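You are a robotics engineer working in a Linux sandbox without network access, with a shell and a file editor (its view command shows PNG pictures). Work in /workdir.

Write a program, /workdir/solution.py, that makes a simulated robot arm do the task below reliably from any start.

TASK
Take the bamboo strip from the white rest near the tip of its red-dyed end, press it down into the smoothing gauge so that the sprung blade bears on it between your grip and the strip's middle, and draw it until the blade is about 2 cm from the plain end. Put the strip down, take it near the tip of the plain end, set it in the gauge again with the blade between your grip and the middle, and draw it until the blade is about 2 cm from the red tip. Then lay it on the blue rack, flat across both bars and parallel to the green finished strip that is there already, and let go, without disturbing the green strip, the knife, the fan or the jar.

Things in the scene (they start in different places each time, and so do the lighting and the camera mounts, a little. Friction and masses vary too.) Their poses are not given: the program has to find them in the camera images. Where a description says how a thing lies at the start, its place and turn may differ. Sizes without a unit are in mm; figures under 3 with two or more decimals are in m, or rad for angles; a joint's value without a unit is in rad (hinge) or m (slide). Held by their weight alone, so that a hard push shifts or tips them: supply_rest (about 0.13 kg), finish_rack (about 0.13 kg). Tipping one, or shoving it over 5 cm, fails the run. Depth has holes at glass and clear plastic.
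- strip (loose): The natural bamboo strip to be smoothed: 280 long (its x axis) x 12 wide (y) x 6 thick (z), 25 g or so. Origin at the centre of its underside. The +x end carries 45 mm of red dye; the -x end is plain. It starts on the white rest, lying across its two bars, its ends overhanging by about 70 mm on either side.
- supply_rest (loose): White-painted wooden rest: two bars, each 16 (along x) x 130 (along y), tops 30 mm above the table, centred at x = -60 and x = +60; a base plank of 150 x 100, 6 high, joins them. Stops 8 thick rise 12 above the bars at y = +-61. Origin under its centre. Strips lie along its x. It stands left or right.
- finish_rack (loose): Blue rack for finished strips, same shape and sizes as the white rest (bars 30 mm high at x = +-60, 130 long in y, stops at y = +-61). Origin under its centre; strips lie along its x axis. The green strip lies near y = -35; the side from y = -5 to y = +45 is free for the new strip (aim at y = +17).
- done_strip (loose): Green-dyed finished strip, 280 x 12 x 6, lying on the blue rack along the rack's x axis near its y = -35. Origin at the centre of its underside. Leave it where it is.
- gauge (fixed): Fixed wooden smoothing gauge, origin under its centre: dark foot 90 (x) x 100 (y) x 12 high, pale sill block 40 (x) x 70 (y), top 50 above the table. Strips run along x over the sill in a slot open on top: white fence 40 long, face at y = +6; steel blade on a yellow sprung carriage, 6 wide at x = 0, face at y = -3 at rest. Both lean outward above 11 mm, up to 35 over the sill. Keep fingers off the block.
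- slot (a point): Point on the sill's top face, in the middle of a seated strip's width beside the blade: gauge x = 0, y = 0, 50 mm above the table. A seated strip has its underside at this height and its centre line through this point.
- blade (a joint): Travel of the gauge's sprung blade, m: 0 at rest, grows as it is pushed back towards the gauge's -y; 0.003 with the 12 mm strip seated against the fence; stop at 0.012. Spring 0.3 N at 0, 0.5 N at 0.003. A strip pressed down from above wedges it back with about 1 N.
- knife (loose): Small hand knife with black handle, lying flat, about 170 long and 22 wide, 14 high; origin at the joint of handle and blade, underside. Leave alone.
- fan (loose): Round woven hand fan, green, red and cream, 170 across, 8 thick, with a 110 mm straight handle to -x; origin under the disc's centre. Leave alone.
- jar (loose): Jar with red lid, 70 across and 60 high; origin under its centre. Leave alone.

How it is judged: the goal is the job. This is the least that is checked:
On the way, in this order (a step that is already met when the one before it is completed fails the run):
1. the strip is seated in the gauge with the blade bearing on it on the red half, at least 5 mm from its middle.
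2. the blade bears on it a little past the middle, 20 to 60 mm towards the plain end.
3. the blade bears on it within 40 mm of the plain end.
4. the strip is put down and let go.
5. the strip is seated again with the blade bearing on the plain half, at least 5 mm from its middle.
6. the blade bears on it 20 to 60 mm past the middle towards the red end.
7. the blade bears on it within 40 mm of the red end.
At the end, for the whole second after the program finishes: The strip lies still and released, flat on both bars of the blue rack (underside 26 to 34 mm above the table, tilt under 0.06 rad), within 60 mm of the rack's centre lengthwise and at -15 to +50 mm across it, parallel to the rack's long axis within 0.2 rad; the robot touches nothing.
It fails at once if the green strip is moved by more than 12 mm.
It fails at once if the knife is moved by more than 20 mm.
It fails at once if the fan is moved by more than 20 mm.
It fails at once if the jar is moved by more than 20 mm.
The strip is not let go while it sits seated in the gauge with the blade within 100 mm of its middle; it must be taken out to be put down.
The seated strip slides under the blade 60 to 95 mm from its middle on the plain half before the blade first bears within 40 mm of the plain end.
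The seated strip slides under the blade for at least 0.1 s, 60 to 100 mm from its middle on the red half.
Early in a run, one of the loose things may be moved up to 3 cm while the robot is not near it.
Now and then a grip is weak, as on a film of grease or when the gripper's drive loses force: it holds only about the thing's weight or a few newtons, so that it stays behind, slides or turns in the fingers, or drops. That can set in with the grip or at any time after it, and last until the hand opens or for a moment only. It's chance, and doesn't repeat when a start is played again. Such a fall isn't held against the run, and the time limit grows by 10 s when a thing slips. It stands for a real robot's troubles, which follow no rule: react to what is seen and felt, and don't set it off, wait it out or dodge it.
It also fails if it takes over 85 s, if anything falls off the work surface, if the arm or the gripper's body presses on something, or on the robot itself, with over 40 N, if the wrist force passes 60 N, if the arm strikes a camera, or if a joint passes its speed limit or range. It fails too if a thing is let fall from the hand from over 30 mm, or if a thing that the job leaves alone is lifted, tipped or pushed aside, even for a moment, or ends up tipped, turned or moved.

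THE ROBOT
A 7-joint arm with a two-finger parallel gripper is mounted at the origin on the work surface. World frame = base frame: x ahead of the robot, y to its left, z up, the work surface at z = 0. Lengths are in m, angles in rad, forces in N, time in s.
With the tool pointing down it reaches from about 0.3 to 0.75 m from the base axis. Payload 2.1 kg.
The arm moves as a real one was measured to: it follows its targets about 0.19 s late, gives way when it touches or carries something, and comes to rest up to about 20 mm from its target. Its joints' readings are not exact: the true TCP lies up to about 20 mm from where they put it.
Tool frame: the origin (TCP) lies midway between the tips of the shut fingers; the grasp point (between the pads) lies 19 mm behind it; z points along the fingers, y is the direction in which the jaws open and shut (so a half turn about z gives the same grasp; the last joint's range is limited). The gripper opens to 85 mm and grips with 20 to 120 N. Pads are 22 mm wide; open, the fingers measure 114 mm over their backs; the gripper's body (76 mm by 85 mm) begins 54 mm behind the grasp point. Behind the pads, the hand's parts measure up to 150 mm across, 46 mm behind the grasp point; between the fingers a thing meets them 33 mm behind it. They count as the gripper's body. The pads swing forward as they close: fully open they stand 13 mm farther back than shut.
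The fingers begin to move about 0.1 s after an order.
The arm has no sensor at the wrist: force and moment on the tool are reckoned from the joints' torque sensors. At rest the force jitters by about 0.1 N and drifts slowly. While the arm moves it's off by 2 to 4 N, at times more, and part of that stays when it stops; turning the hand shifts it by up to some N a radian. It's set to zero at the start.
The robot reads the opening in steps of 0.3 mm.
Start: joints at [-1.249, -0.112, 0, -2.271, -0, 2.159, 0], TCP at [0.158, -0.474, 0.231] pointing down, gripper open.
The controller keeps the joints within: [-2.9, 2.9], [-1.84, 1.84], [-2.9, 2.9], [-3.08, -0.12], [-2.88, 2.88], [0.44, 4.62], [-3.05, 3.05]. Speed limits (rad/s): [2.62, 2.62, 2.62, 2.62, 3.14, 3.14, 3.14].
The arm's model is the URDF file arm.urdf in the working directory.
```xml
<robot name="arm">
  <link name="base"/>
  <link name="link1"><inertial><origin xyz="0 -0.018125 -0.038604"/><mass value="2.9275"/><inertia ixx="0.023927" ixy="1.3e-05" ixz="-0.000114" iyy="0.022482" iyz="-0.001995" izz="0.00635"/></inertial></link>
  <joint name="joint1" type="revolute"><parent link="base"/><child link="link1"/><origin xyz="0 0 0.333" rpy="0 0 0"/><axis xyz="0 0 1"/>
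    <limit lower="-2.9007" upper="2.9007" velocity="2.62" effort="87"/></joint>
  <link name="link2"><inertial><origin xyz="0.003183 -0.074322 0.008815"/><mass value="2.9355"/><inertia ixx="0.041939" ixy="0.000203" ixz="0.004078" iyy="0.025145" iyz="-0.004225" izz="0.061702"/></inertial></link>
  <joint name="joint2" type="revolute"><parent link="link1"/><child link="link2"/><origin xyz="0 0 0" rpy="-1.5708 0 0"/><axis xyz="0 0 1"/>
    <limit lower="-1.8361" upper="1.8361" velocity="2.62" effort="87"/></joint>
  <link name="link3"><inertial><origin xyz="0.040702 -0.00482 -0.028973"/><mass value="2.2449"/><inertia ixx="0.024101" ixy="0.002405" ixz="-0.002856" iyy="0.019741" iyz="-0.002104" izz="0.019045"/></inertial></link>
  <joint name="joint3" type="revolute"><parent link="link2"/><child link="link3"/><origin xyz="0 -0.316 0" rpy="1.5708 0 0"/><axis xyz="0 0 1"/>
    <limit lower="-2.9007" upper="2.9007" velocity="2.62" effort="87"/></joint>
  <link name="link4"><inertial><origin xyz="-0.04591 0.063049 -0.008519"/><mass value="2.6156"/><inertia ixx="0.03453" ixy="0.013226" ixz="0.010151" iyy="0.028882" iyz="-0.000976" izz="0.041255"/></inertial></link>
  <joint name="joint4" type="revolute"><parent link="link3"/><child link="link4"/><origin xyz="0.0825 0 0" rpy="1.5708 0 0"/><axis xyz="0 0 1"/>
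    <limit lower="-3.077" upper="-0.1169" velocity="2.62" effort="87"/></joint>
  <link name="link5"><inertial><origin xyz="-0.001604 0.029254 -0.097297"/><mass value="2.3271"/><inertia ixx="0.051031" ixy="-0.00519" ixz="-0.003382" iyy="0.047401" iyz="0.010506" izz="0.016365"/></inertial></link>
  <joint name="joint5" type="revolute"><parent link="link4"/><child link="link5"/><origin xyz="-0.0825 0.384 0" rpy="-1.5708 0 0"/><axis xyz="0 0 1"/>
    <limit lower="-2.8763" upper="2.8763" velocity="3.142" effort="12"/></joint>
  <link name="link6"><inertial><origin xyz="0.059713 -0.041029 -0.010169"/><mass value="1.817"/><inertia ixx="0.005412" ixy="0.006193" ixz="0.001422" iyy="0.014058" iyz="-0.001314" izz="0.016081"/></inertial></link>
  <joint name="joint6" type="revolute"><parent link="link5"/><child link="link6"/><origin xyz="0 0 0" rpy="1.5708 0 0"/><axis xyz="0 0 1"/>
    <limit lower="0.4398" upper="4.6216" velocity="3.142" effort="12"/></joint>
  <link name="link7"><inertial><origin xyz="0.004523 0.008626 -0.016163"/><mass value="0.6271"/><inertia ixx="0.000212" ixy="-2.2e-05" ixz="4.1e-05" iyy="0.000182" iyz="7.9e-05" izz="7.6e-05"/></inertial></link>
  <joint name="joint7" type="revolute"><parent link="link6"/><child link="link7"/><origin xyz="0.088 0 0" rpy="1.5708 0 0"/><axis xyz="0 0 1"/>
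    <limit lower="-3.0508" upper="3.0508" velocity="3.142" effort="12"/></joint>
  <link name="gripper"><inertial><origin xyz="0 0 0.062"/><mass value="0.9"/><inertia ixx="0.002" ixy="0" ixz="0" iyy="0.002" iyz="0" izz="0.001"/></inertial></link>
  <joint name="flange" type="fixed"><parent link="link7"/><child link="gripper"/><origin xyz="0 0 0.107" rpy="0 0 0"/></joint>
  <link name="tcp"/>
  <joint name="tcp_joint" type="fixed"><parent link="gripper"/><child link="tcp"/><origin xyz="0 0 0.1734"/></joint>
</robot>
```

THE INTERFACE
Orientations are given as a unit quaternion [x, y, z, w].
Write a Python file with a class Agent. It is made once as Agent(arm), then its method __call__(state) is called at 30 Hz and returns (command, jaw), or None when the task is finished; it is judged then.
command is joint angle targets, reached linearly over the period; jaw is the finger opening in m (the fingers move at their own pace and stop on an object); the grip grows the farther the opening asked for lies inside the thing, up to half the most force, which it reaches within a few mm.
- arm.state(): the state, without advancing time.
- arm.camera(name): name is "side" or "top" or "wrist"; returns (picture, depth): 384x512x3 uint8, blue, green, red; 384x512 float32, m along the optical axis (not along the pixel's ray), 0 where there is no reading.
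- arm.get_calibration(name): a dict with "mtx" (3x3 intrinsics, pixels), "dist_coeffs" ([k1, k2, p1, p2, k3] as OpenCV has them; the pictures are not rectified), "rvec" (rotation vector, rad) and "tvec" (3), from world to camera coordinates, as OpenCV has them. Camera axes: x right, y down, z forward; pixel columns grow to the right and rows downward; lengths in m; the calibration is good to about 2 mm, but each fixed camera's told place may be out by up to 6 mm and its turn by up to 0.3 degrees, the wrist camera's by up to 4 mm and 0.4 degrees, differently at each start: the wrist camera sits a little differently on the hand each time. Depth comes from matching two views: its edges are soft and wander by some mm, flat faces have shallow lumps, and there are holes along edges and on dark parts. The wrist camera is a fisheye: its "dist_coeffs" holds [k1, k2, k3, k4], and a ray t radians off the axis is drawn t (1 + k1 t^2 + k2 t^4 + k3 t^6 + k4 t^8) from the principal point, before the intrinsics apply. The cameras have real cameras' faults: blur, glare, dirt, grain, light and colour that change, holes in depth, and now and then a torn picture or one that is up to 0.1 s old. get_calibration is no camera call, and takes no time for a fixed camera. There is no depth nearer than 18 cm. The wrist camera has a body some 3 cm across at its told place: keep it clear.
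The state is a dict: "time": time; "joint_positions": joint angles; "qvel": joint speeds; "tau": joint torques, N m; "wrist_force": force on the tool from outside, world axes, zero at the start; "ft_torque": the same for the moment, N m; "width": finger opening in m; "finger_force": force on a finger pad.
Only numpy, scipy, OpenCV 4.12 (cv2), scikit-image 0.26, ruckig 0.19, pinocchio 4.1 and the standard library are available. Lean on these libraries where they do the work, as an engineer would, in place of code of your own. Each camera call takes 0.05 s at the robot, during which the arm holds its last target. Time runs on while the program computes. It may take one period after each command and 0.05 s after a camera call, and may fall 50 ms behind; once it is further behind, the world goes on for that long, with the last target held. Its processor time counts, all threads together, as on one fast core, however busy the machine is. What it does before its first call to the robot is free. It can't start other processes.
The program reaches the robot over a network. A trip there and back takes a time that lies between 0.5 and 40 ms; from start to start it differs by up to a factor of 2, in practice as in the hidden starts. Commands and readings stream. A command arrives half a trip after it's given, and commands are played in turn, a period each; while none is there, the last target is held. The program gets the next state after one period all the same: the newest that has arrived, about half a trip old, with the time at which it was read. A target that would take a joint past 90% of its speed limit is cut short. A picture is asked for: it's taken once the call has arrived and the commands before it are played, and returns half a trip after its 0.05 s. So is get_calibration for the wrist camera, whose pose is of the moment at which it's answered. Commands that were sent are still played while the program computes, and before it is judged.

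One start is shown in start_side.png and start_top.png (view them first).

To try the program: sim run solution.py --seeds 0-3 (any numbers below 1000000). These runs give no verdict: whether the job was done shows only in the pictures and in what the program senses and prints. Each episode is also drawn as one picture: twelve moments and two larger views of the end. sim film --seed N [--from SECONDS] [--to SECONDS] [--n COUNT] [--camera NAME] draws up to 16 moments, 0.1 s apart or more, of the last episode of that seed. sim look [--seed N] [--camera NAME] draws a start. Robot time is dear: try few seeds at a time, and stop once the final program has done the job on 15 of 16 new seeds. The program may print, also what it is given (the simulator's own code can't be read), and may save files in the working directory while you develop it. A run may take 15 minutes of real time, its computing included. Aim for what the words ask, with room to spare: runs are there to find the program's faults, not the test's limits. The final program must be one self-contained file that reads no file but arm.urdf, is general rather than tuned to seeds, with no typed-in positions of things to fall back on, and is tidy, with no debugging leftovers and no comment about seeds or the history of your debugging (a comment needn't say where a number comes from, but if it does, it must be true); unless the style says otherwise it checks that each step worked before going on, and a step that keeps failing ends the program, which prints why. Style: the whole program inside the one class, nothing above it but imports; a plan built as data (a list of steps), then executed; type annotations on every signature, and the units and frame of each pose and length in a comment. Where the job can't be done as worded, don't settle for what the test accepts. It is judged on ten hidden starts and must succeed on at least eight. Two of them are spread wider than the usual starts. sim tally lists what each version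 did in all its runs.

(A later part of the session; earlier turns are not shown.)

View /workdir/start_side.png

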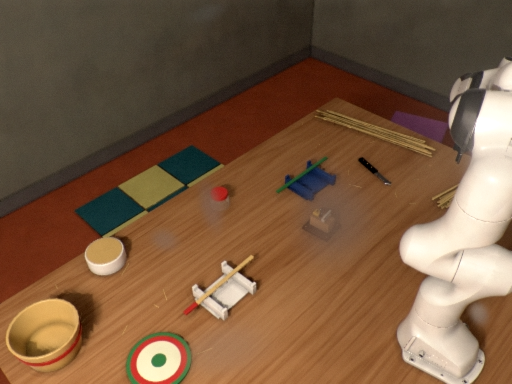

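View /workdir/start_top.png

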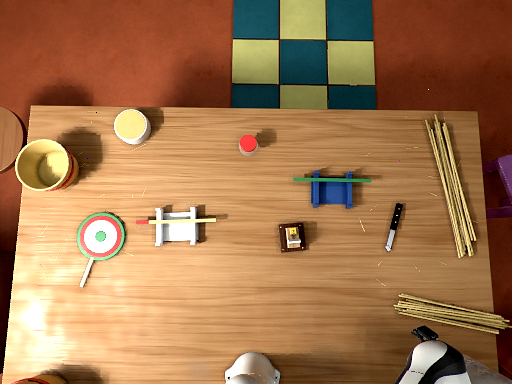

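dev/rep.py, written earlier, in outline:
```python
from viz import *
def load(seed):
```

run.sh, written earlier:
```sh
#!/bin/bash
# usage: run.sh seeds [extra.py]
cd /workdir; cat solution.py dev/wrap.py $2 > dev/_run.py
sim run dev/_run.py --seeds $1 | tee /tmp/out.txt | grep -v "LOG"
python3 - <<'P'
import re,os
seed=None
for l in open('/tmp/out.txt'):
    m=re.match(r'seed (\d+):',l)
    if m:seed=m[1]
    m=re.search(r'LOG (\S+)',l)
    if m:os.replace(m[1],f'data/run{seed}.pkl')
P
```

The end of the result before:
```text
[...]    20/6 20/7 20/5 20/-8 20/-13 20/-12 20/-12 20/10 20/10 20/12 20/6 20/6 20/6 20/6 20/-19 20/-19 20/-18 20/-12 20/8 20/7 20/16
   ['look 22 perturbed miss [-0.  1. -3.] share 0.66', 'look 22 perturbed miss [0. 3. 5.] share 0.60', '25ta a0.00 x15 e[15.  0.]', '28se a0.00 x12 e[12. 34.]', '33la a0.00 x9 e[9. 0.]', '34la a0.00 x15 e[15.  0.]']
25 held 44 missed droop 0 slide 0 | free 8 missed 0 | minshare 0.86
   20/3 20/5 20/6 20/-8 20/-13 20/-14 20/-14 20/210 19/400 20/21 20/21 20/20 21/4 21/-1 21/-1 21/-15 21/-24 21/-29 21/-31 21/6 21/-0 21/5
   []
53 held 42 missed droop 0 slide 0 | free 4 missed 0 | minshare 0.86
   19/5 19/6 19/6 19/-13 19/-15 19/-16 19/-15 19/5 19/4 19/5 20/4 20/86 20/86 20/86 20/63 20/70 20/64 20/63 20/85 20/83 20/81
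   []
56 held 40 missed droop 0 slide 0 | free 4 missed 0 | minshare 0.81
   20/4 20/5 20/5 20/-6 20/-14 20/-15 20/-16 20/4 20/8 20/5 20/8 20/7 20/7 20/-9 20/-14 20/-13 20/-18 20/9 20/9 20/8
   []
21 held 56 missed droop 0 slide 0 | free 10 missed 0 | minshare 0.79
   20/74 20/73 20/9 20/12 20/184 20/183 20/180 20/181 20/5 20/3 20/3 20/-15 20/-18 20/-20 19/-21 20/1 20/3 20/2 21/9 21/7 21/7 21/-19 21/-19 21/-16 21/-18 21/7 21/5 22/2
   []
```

```bash
cd /workdir && cat > dev/v5.py <<'E'
from rep import *
ims=[]
for a in sys.argv[1:]:
    sd,i,dx=a.split(':');R,A=load(sd);L=R['looks'][int(i)];put(A,L['pre']);A.place_fingers(2*A.pose['left'].translation[1])
    ims.append(cv2.resize(L['pic'][10:260,195:305],None,fx=4,fy=4,interpolation=cv2.INTER_CUBIC));ref=L['post'][0]['strip']
    for d in (-.03,-.015,.015,.03,float(dx)):
        put(A,L['pre']);A.pose['strip']=ref*A.frame([d,0,0],0)
        A.digest(L['pic'],L['depth'].astype(np.float32),L['names'],L['search']);print(a,d,(ref.actInv(A.pose['strip'].translation)*1e3).round(1))
    ims.append(overlay(A,L['pic'],('strip',),(195,10,305,260),z=4))
tile(ims,len(ims))
E
python3 dev/v5.py 124:13:0.03 23:22:0
```

View /workdir/m.png

```text
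124:13:0.03 -0.03 [-42.1   0.    0. ]
124:13:0.03 -0.015 [0. 0. 0.]
124:13:0.03 0.015 [0. 0. 0.]
124:13:0.03 0.03 [0. 0. 0.]
124:13:0.03 0.03 [0. 0. 0.]
23:22:0 -0.03 [-15.2   0.    0. ]
23:22:0 -0.015 [-14.9   0.    0. ]
23:22:0 0.015 [0.1 0.  0. ]
23:22:0 0.03 [43.2  0.1  0. ]
23:22:0 0.0 [0. 0. 0.]
```

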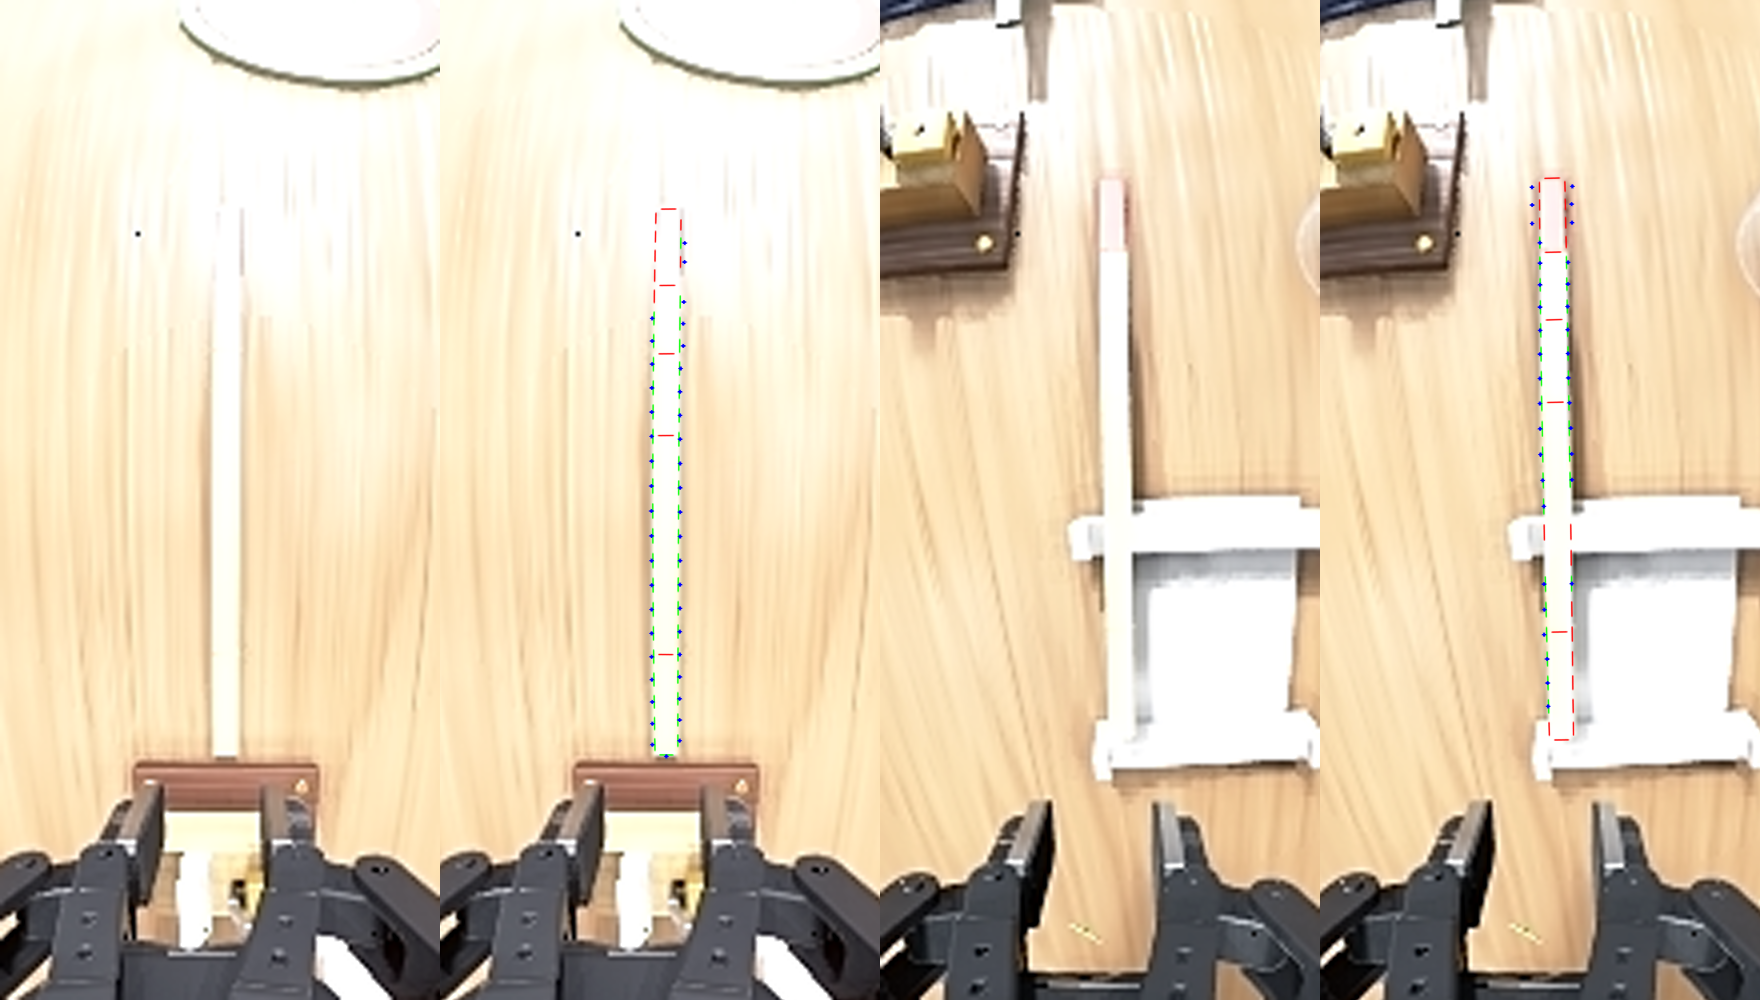

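```bash
cd /workdir && cat > dev/edge.py <<'E'
_B2=Agent
class Agent(_B2):
    did=False
    def seat(s):
        if s.did:
            yield from super().seat();return
        s.did=True;s.carrying=False
        flat=s.world('rest')*s.choose_spot('rest');hand=s.holding(s.raised(flat,0.009))
        opts=[hand*pin.SE3(pin.rpy.rpyToMatrix(r,0,0),np.zeros(3)) for r in(-1.25,1.25)]
        R=min(opts,key=lambda h:np.hypot(*h.act(np.array([0,0,-.28]))[:2]))
        yield from s.move(s.raised(hand,.03));yield from s.move(s.raised(R,.03));yield from s.move(R)
        yield from s.set_jaw(.02)
        yield from s.move(R*s.frame([0,0,-.04],0));yield from s.move(s.raised(hand,.09))
        yield from s.set_jaw(.032);s.end=0;s.seen=np.array(s.state['joint_positions']);s.parent['strip']='world';s.pose['strip']=flat
        raise s.Slipped('test: stood on edge')
E
dev/run.sh 55 dev/edge.py; python3 dev/rep.py 55 | cut -c1-150
```

```text
seed 55: ran (79.38 s, 1.22 s of it while the program computed)
  peaks (forces smoothed over 0.04 s; joint_speed as a share of its limit): {'wrist_N': 4.22, 'joint_speed': 0.86}
  printed:
    19.4 s: step 2 (seat) failed: test: stood on edge
    31.8 s: step 1 (take) failed: the strip stood on its edge, and has been tipped over
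    77.9 s: the strip is smoothed and lies on the rack
seed 55 drawn, picture: /workdir/pics/film_88_55.png
1 run
 0   0.0          cpu0.00  | err 0.0 0.0 | cam [-0.  -0.  -0.3] strip [ 544.   184.    30.  1963.5]
 1   4.3 take     cpu0.42 re1.00 st0.96 le0.83 ri0.83 | err 1.3 1.9 | cam [ 1.5 -0.3  4.2] strip [ 555.5  182.5   30.  1932.2]
 2   6.1 take     cpu0.04 re0.93 st0.98 le1.00 ri0.50 | err 1.1 3.4 | cam [ 1.4 -0.4  4.3] strip [ 555.   185.6   30.1 1938.7]
 3   7.5 take     cpu0.03 re0.94 st1.00 le1.00 ri0.50 | err 1.4 1.4 | cam [ 1.3 -0.5  4.4] strip [ 555.1  185.4   30.  1938.9]
 4   9.1 take     cpu0.07 st0.92 | err 0.8 2.7 | tip 19.5 y 0.2 z -4.0 droop 0.002 yaw -0.001
 5  23.4 take     cpu0.31 re0.90 st0.93 le1.00 ri0.67 | err 1.3 2.4 | cam [ 1.3 -0.5  4.4] strip [ 522.1  173.9   30.3 1976.5]
 6  24.8 take     cpu0.04 re0.90 st0.98 le1.00 ri0.50 | err 1.1 2.6 | cam [ 1.2 -0.5  4.3] strip [ 522.2  173.7   30.3 1972.6]
 7  25.9 take     cpu0.04 re0.93 st0.95 le1.00 ri0.50 | err 1.3 1.3 | cam [ 1.1 -0.5  4.3] strip [ 522.1  173.9   30.3 1972.7]
 8  35.3 take     cpu0.29 re1.00 st0.94 le1.00 ri0.67 | err 0.5 2.9 | cam [ 1.1 -0.5  4.3] strip [ 539.1  192.8   30.5 2040.3]
 9  36.6 take     cpu0.05 re0.98 st0.98 le1.00 ri0.50 | err 0.8 2.9 | cam [ 1.1 -0.5  4.2] strip [ 539.1  192.9   30.4 2038. ]
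10  37.9 take     cpu0.04 re0.95 st0.98 le1.00 ri0.50 | err 1.2 2.0 | cam [ 1.  -0.5  4.2] strip [ 539.1  193.    30.4 2038.2]
11  39.5 take     cpu0.09 st0.96 | err 0.8 2.8 | tip 19.8 y 0.2 z -3.9 droop 0.004 yaw -0.002
12  41.1 seat     cpu0.13 ga0.85 st0.98 | err 0.5 1.8 | tip 19.8 y -0.1 z -4.0 droop 0.007 yaw -0.002 | slot [35.3 11.4 52.1]
13  41.9 seat     cpu0.09 ga0.95 st0.97 | err 1.4 1.5 | tip 19.8 y -0.1 z -4.1 droop 0.007 yaw -0.003 | slot [35.5  1.  21.3]
14  43.4 seat     cpu0.09 ga0.94 st0.97 | err 0.9 3.7 | tip 19.5 y -0.2 z -4.4 droop -0.014 yaw -0.002 | slot [34.9 -0.2  1.1]
15  44.8 draw     cpu0.08 ga0.93 st0.97 | err 0.5 3.2 | tip 19.5 y -0.3 z -4.5 droop -0.013 yaw -0.007 | slot [-9.9 -0.2  1.3]
16  46.5 draw     cpu0.08 ga0.96 st0.97 | err 0.2 1.2 | tip 19.3 y -0.3 z -4.7 droop -0.020 yaw -0.010 | slot [-65.   -0.1   0.8]
17  48.1 draw     cpu0.08 ga0.96 st1.00 | err 0.7 1.3 | tip 19.4 y -0.3 z -4.8 droop -0.020 yaw -0.010 | slot [-120.2    0.1    0.6]
18  49.6 lift_out cpu0.07 st0.98 | err 1.3 3.8 | tip 19.6 y -0.3 z -4.7 droop 0.004 yaw -0.005
19  50.8 lay      cpu0.22 re0.96 st0.98 | err 1.7 3.5 | tip 19.5 y -0.3 z -4.7 droop 0.006 yaw -0.006
20  52.4 lay      cpu0.09 re0.91 st1.00 | err 1.1 2.5 | tip 19.5 y -0.3 z -4.7 droop 0.004 yaw -0.006
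21  54.9 lay      cpu0.07 re0.98 st0.92 | err 0.4 3.3 | cam [ 0.8 -0.6  3.3] strip [ 531.4  180.8   30.  1916.9]
22  57.6 take     cpu0.32 re0.85 st0.90 le1.00 ri1.00 | err 0.6 3.2 | cam [ 0.8 -0.5  3.3] strip [ 530.3  184.3   30.1 1917.2]
23  58.8 take     cpu0.03 re0.84 st0.94 le0.83 ri1.00 | err 0.9 1.7 | cam [ 0.8 -0.5  3.4] strip [ 530.4  183.9   30.1 1918.3]
24  60.0 take     cpu0.03 re0.88 st0.93 le0.67 ri1.00 | err 1.2 1.2 | cam [ 0.8 -0.5  3.4] strip [ 530.4  183.9   30.2 1917.6]
25  61.6 take     cpu0.08 st0.96 | err 0.8 2.9 | tip 20.1 y -0.5 z -4.2 droop 0.008 yaw -0.004
26  63.1 seat     cpu0.13 ga0.87 st0.90 | err 0.7 2.9 | tip 20.2 y -0.5 z -4.2 droop 0.008 yaw -0.004 | slot [30.7  0.2 52.4]
27  64.5 seat     cpu0.09 ga0.92 st0.87 | err 1.2 2.6 | tip 20.3 y -0.5 z -4.3 droop 0.008 yaw -0.005 | slot [34.5  1.  21.2]
28  66.1 seat     cpu0.08 ga0.93 st0.93 | err 1.2 3.5 | tip 20.7 y -0.5 z -4.4 droop -0.013 yaw -0.009 | slot [33.9 -0.1  1.6]
29  67.5 draw     cpu0.09 ga0.86 st0.91 | err 0.7 4.4 | tip 20.7 y -0.6 z -4.4 droop -0.012 yaw -0.006 | slot [-9.3 -0.1  1.3]
30  69.2 draw     cpu0.05 ga0.84 st0.95 | err 0.4 1.4 | tip 20.6 y -0.6 z -4.5 droop -0.021 yaw -0.006 | slot [-65.3   0.2   1.2]
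31  70.9 draw     cpu0.07 ga0.83 st0.93 | err 0.4 1.3 | tip 20.6 y -0.6 z -4.5 droop -0.021 yaw -0.004 | slot [-120.2    0.2    1. ]
32  72.3 lift_out cpu0.07 st0.89 | err 1.0 3.4 | tip 20.5 y -0.6 z -4.5 droop 0.008 yaw -0.005
33  74.2 lay      cpu0.30 ra0.76 gr0.84 st0.96 | err 1.7 1.5 | tip 20.3 y -0.6 z -4.6 droop 0.009 yaw -0.006
34  75.5 lay      cpu0.09 ra0.60 gr0.83 st0.95 | err 0.6 3.1 | tip 19.9 y -0.6 z -4.6 droop 0.010 yaw -0.006
35  77.9 lay      cpu0.08 ra0.81 gr0.67 st0.98 | err 1.1 0.8 | cam [ 0.8 -0.5  3.2] strip [ 657.2  -91.1   30.  1591.5]
[(0.4, 'take'), (9.1, 'seat'), (19.4, 'recover'), (20.9, 'take'), (20.9, 'find_strip'), (21.9, 'FIND'), (31.8, 'recover'), (33.0, 'take'), (33.0, 'fin
```

```bash
cd /workdir && python3 - <<'E'
import pickle,numpy as np
lim=np.array([2.62]*4+[3.14]*3)
for sd in (55,21,23,47,50,56):
    R=pickle.load(open(f'data/run{sd}.pkl','rb'));t=np.array([l['time'] for l in R['log']]);v=np.abs([l['qvel'] for l in R['log']])/lim;g=np.abs(np.diff([l['goal'] for l in R['log']],axis=0))*30/lim
    for a,b in((0,19.4),(19.4,99)) if sd==55 else ((0,99),):
        m=(t>a)&(t<b);k=np.unravel_index((v*m[:,None]).argmax(),v.shape);print(sd,t[k[0]].round(1),k[1],v[k].round(2),g[max(k[0]-8,0):k[0]+3,k[1]].max().round(2))
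E
```

```text
55 11.2 4 0.85 0.44
55 28.3 6 0.86 0.0
21 41.1 6 0.62 0.62
23 25.6 6 0.64 0.64
47 33.2 6 0.64 0.64
50 38.2 6 0.5 0.5
56 26.5 6 0.63 0.63
```

```bash
cd /workdir && python3 - <<'E'
import pickle,numpy as np
np.set_printoptions(precision=3,suppress=True,linewidth=200)
R=pickle.load(open(f'data/run55.pkl','rb'))
for l in R['log']:
    if 26.8<l['time']<29.6:print('%.2f'%l['time'],l['goal'][4:],(l['cmd']-l['goal'])[4:],(l['joint_positions']-l['goal'])[4:],l['qvel'][4:],l['wrist_force'].round(1))
E
```

```text
26.82 [-0.034  2.607 -1.427] [-0.024  0.022  0.024] [ 0.001  0.003 -0.002] [ 0.001 -0.038  0.001] [-3.8  1.   0. ]
26.85 [-0.034  2.609 -1.427] [-0.026  0.031  0.027] [ 0.002 -0.    -0.002] [ 0.001 -0.02  -0.001] [-4.   1.3  0.1]
26.88 [-0.035  2.614 -1.426] [-0.028  0.043  0.029] [ 0.002 -0.005 -0.003] [ 0.    -0.009 -0.   ] [-3.4  1.4  0.1]
26.92 [-0.036  2.622 -1.425] [-0.031  0.057  0.032] [ 0.004 -0.014 -0.004] [ 0.    -0.002 -0.001] [-2.7  1.4 -0.3]
26.95 [-0.038  2.635 -1.423] [-0.033  0.074  0.035] [ 0.006 -0.027 -0.006] [-0.022 -0.001  0.   ] [-2.7  1.4 -0.6]
26.98 [-0.042  2.653 -1.42 ] [-0.037  0.093  0.038] [ 0.008 -0.045 -0.01 ] [-0.038  0.045  0.002] [-3.5  1.4 -0.8]
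27.02 [-0.046  2.677 -1.415] [-0.041  0.113  0.043] [ 0.011 -0.065 -0.014] [-0.052  0.169  0.024] [-2.6  2.  -0.7]
27.05 [-0.053  2.707 -1.409] [-0.048  0.133  0.048] [ 0.016 -0.086 -0.019] [-0.075  0.328  0.049] [-2.7  2.4 -0.6]
27.08 [-0.062  2.741 -1.401] [-0.057  0.151  0.054] [ 0.022 -0.107 -0.025] [-0.1    0.512  0.08 ] [-1.6  1.6 -0.9]
27.12 [-0.074  2.782 -1.389] [-0.07   0.168  0.062] [ 0.03  -0.127 -0.033] [-0.138  0.709  0.119] [-2.2  2.3 -1.1]
27.15 [-0.09   2.827 -1.374] [-0.087  0.182  0.075] [ 0.041 -0.145 -0.043] [-0.186  0.91   0.167] [-1.5  2.2 -0.5]
27.18 [-0.113  2.877 -1.354] [-0.115  0.193  0.093] [ 0.057 -0.162 -0.057] [-0.252  1.103  0.229] [-1.7  1.8 -0. ]
27.22 [-0.147  2.931 -1.324] [-0.162  0.2    0.124] [ 0.08  -0.176 -0.078] [-0.343  1.276  0.309] [-1.9  2.1 -0.4]
27.25 [-0.198  2.987 -1.28 ] [-0.247  0.201  0.179] [ 0.118 -0.187 -0.11 ] [-0.478  1.428  0.415] [-2.6  1.  -0.2]
27.28 [-0.282  3.044 -1.208] [-0.406  0.188  0.288] [ 0.184 -0.194 -0.166] [-0.672  1.562  0.564] [-2.   2.1  0.8]
27.32 [-0.431  3.099 -1.083] [-0.656  0.154  0.49 ] [ 0.305 -0.195 -0.269] [-0.977  1.666  0.786] [-2.8  2.2 -0.1]
27.35 [-0.685  3.142 -0.867] [-0.89   0.078  0.737] [ 0.52  -0.181 -0.453] [-1.411  1.704  1.109] [-2.9  3.   0.1]
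27.38 [-1.019  3.167 -0.574] [-0.955  0.009  0.883] [ 0.799 -0.151 -0.703] [-1.864  1.592  1.446] [-3.2  2.9  1. ]
27.42 [-1.353  3.179 -0.265] [-0.881 -0.023  0.899] [ 1.065 -0.113 -0.959] [-2.226  1.357  1.721] [-4.   1.9 -0.7]
27.45 [-1.655  3.182  0.031] [-0.784 -0.023  0.845] [ 1.288 -0.076 -1.194] [-2.455  1.066  1.937] [-4.1  1.2 -2.1]
27.48 [-1.92   3.178  0.305] [-0.678 -0.053  0.757] [ 1.47  -0.042 -1.401] [-2.549  0.762  2.108] [-5.2  1.3 -1.6]
27.52 [-2.146  3.168  0.548] [-0.557 -0.054  0.629] [ 1.609 -0.011 -1.571] [-2.61   0.51   2.252] [-4.4 -0.3 -1.4]
27.55 [-2.325  3.152  0.748] [-0.429 -0.061  0.485] [ 1.701  0.02  -1.693] [-2.634  0.348  2.36 ] [-2.4 -0.5 -0.8]
27.58 [-2.458  3.131  0.898] [-0.315 -0.07   0.355] [ 1.746  0.05  -1.764] [-2.657  0.213  2.387] [-3.8  0.1 -0.5]
27.62 [-2.55   3.109  1.005] [-0.227 -0.084  0.256] [ 1.75   0.077 -1.791] [-2.662  0.085  2.407] [-2.7  0.3 -0.8]
27.65 [-2.614  3.088  1.078] [-0.168 -0.086  0.189] [ 1.725  0.099 -1.784] [-2.652 -0.011  2.44 ] [-1.5  0.2 -0.5]
27.68 [-2.656  3.069  1.129] [-0.127 -0.075  0.142] [ 1.679  0.118 -1.752] [-2.641  0.003  2.473] [-0.8  1.1 -0.1]
27.72 [-2.685  3.054  1.162] [-0.098 -0.062  0.11 ] [ 1.62   0.133 -1.703] [-2.633  0.004  2.496] [-2.4  1.2 -0.8]
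27.75 [-2.703  3.042  1.184] [-0.077 -0.049  0.087] [ 1.551  0.144 -1.641] [-2.627  0.004  2.509] [-1.8  2.1  0.3]
27.78 [-2.714  3.035  1.197] [-0.064 -0.033  0.071] [ 1.474  0.151 -1.571] [-2.623 -0.06   2.514] [-1.4  2.8  1.1]
27.82 [-2.72   3.031  1.204] [-0.055 -0.023  0.061] [ 1.393  0.151 -1.494] [-2.622 -0.147  2.519] [-1.7  2.4  1.3]
27.85 [-2.722  3.029  1.207] [-0.051 -0.022  0.056] [ 1.308  0.147 -1.412] [-2.622 -0.214  2.521] [-2.6  1.6  0.7]
27.88 [-2.723  3.029  1.207] [-0.051 -0.023  0.056] [ 1.221  0.139 -1.329] [-2.62  -0.265  2.525] [-2.8  1.7  0.9]
27.92 [-2.723  3.029  1.207] [-0.053 -0.025  0.058] [ 1.133  0.13  -1.244] [-2.615 -0.297  2.524] [-1.8  1.2  0.8]
27.95 [-2.723  3.029  1.207] [-0.055 -0.027  0.06 ] [ 1.046  0.119 -1.16 ] [-2.612 -0.314  2.522] [-2.1  1.8 -0.4]
27.98 [-2.723  3.029  1.207] [-0.057 -0.029  0.062] [ 0.959  0.109 -1.076] [-2.61  -0.323  2.519] [-2.7  2.4 -1.2]
28.02 [-2.723  3.029  1.207] [-0.058 -0.03   0.064] [ 0.872  0.098 -0.992] [-2.607 -0.332  2.517] [-2.6  2.4 -2.2]
28.05 [-2.723  3.029  1.207] [-0.06  -0.032  0.065] [ 0.785  0.086 -0.909] [-2.605 -0.338  2.513] [-3.4  1.7 -1.4]
28.08 [-2.723  3.029  1.207] [-0.062 -0.034  0.067] [ 0.699  0.075 -0.825] [-2.605 -0.347  2.511] [-4.9  1.9 -1.7]
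28.12 [-2.723  3.029  1.207] [-0.064 -0.036  0.069] [ 0.612  0.063 -0.741] [-2.606 -0.351  2.509] [-3.8  1.4 -1.2]
28.15 [-2.723  3.029  1.207] [-0.066 -0.038  0.071] [ 0.525  0.051 -0.657] [-2.604 -0.357  2.505] [-2.8  2.6  0.2]
28.18 [-2.723  3.029  1.207] [-0.067 -0.04   0.073] [ 0.438  0.039 -0.574] [-2.603 -0.366  2.502] [-3.5  2.4 -0.8]
28.22 [-2.723  3.029  1.207] [-0.069 -0.042  0.074] [ 0.351  0.027 -0.491] [-2.603 -0.378  2.499] [-5.5  0.5 -0.5]
28.25 [-2.723  3.029  1.207] [-0.071 -0.035  0.073] [ 0.264  0.014 -0.407] [-2.604 -0.386  2.503] [-3.4  2.  -1.3]
28.28 [-2.723  3.029  1.207] [-0.073 -0.02   0.073] [ 0.178  0.002 -0.323] [-2.547 -0.331  2.57 ] [-3.5  1.9 -0.9]
28.32 [-2.723  3.029  1.207] [-0.074  0.003  0.073] [ 0.102 -0.008 -0.235] [-2.    -0.26   2.691] [-3.1  2.3 -1.4]
28.35 [-2.723  3.029  1.207] [-0.076  0.009  0.075] [ 0.045 -0.015 -0.147] [-1.468 -0.16   2.426] [-0.4  1.2 -1.3]
28.38 [-2.723  3.029  1.207] [-0.056  0.012  0.076] [ 0.003 -0.018 -0.078] [-1.016  0.007  1.758] [-1.5  1.8 -1.3]
28.42 [-2.723  3.029  1.207] [-0.009  0.013  0.061] [-0.024 -0.018 -0.029] [-0.647  0.016  1.184] [-0.2  1.9  0.3]
28.45 [-2.723  3.029  1.207] [0.006 0.014 0.006] [-0.041 -0.017  0.003] [-0.381  0.065  0.764] [-0.9  1.5  0.9]
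28.48 [-2.723  3.029  1.207] [ 0.009  0.013 -0.013] [-0.051 -0.013  0.024] [-0.169  0.15   0.499] [-1.6  2.2  0.4]
28.52 [-2.722  3.029  1.207] [ 0.013  0.01  -0.021] [-0.053 -0.008  0.038] [0.018 0.155 0.326] [-0.7  3.4 -0. ]
28.55 [-2.721  3.03   1.206] [ 0.016  0.007 -0.025] [-0.051 -0.003  0.047] [0.173 0.125 0.077] [-2.1  2.2 -0.2]
28.58 [-2.719  3.031  1.204] [ 0.02   0.005 -0.029] [-0.045 -0.001  0.048] [ 0.213  0.076 -0.05 ] [-2.5  2.3  0.2]
28.62 [-2.717  3.032  1.201] [ 0.024  0.003 -0.033] [-0.041 -0.     0.048] [ 0.198  0.028 -0.165] [-2.8  2.1 -0.1]
28.65 [-2.713  3.034  1.197] [ 0.027  0.003 -0.036] [-0.038 -0.002  0.045] [ 0.191 -0.002 -0.196] [-3.2  2.6 -0.9]
28.68 [-2.709  3.036  1.192] [ 0.027  0.003 -0.04 ] [-0.037 -0.004  0.044] [ 0.184  0.001 -0.187] [-2.1  1.2 -0.6]
28.72 [-2.703  3.038  1.186] [ 0.027  0.004 -0.041] [-0.036 -0.006  0.043] [ 0.18   0.    -0.182] [-2.8  0.3 -1.7]
28.75 [-2.697  3.041  1.179] [ 0.027  0.005 -0.041] [-0.036 -0.009  0.044] [ 0.186  0.002 -0.184] [-2.5  0.3 -1.1]
28.78 [-2.691  3.044  1.172] [ 0.027  0.006 -0.041] [-0.036 -0.012  0.045] [ 0.185  0.001 -0.193] [-2.   1.4 -1.7]
28.82 [-2.684  3.047  1.165] [ 0.027  0.008 -0.041] [-0.037 -0.015  0.046] [ 0.177  0.012 -0.202] [-1.   2.1 -1.8]
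28.85 [-2.677  3.05   1.157] [ 0.027  0.009 -0.041] [-0.038 -0.017  0.047] [ 0.173  0.042 -0.2  ] [-2.2  2.6 -1.9]
28.88 [-2.67   3.052  1.15 ] [ 0.026  0.01  -0.04 ] [-0.039 -0.018  0.048] [ 0.172  0.072 -0.197] [-2.4  2.1 -2.5]
28.92 [-2.664  3.055  1.143] [ 0.025  0.01  -0.039] [-0.039 -0.017  0.048] [ 0.176  0.098 -0.198] [-2.   1.4 -1.2]
28.95 [-2.659  3.057  1.137] [ 0.023  0.009 -0.038] [-0.038 -0.016  0.047] [ 0.182  0.116 -0.202] [-2.9  2.2 -1.5]
28.98 [-2.655  3.058  1.133] [ 0.021  0.008 -0.036] [-0.036 -0.013  0.045] [ 0.181  0.119 -0.203] [-1.6  1.8 -1. ]
29.02 [-2.652  3.06   1.13 ] [ 0.019  0.008 -0.034] [-0.033 -0.011  0.041] [ 0.179  0.107 -0.199] [-1.4  0.8  0.5]
29.05 [-2.651  3.06   1.128] [ 0.017  0.007 -0.032] [-0.029 -0.008  0.036] [ 0.169  0.089 -0.191] [-2.2  1.1  0.3]
29.08 [-2.65   3.06   1.127] [ 0.016  0.008 -0.031] [-0.024 -0.006  0.031] [ 0.147  0.065 -0.17 ] [-2.3  0.3  0.3]
29.12 [-2.65   3.061  1.127] [ 0.015  0.007 -0.03 ] [-0.02  -0.004  0.026] [ 0.12   0.039 -0.146] [-1.5  1.2  0.5]
29.15 [-2.65   3.061  1.127] [ 0.015  0.006 -0.03 ] [-0.017 -0.003  0.021] [ 0.088  0.013 -0.114] [-2.7  0.8 -0.2]
29.18 [-2.65   3.061  1.127] [ 0.015  0.008 -0.029] [-0.014 -0.003  0.018] [ 0.055 -0.001 -0.077] [-2.6  0.6 -0.6]
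29.22 [-2.65   3.061  1.127] [ 0.014  0.011 -0.029] [-0.013 -0.003  0.016] [ 0.029  0.001 -0.049] [-1.9  1.5 -0.4]
29.25 [-2.65   3.061  1.127] [ 0.015  0.016 -0.03 ] [-0.012 -0.003  0.015] [ 0.01   0.    -0.029] [-2.2  2.  -0.5]
29.28 [-2.65   3.061  1.126] [ 0.016  0.019 -0.031] [-0.012 -0.003  0.015] [ 0.     0.004 -0.012] [-2.5  1.7 -0.2]
29.32 [-2.649  3.061  1.125] [ 0.018  0.022 -0.034] [-0.013 -0.004  0.016] [ 0.002 -0.001 -0.004] [-2.2  1.6 -0.7]
29.35 [-2.647  3.062  1.124] [ 0.021  0.025 -0.037] [-0.015 -0.004  0.017] [ 0.002 -0.004 -0.   ] [-2.5  1.2 -0.6]
29.38 [-2.645  3.063  1.121] [ 0.025  0.027 -0.042] [-0.017 -0.006  0.02 ] [ 0.011  0.002 -0.008] [-2.7  1.1 -0.6]
29.42 [-2.641  3.065  1.117] [ 0.029  0.029 -0.047] [-0.02  -0.008  0.024] [ 0.029  0.003 -0.022] [-2.6  1.8 -0.6]
29.45 [-2.637  3.068  1.111] [ 0.033  0.032 -0.052] [-0.024 -0.01   0.029] [ 0.051  0.001 -0.047] [-2.8  2.3 -0.8]
29.48 [-2.63   3.071  1.103] [ 0.039  0.035 -0.058] [-0.028 -0.013  0.034] [ 0.08   0.014 -0.079] [-2.8  1.8 -0.8]
29.52 [-2.622  3.075  1.093] [ 0.044  0.038 -0.066] [-0.033 -0.016  0.041] [ 0.114  0.038 -0.119] [-2.4  1.8 -1. ]
29.55 [-2.611  3.079  1.081] [ 0.051  0.041 -0.074] [-0.039 -0.019  0.049] [ 0.153  0.066 -0.164] [-2.4  2.4 -0.9]
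29.58 [-2.598  3.085  1.065] [ 0.059  0.043 -0.083] [-0.046 -0.022  0.057] [ 0.199  0.094 -0.218] [-2.7  2.5 -0.4]
```

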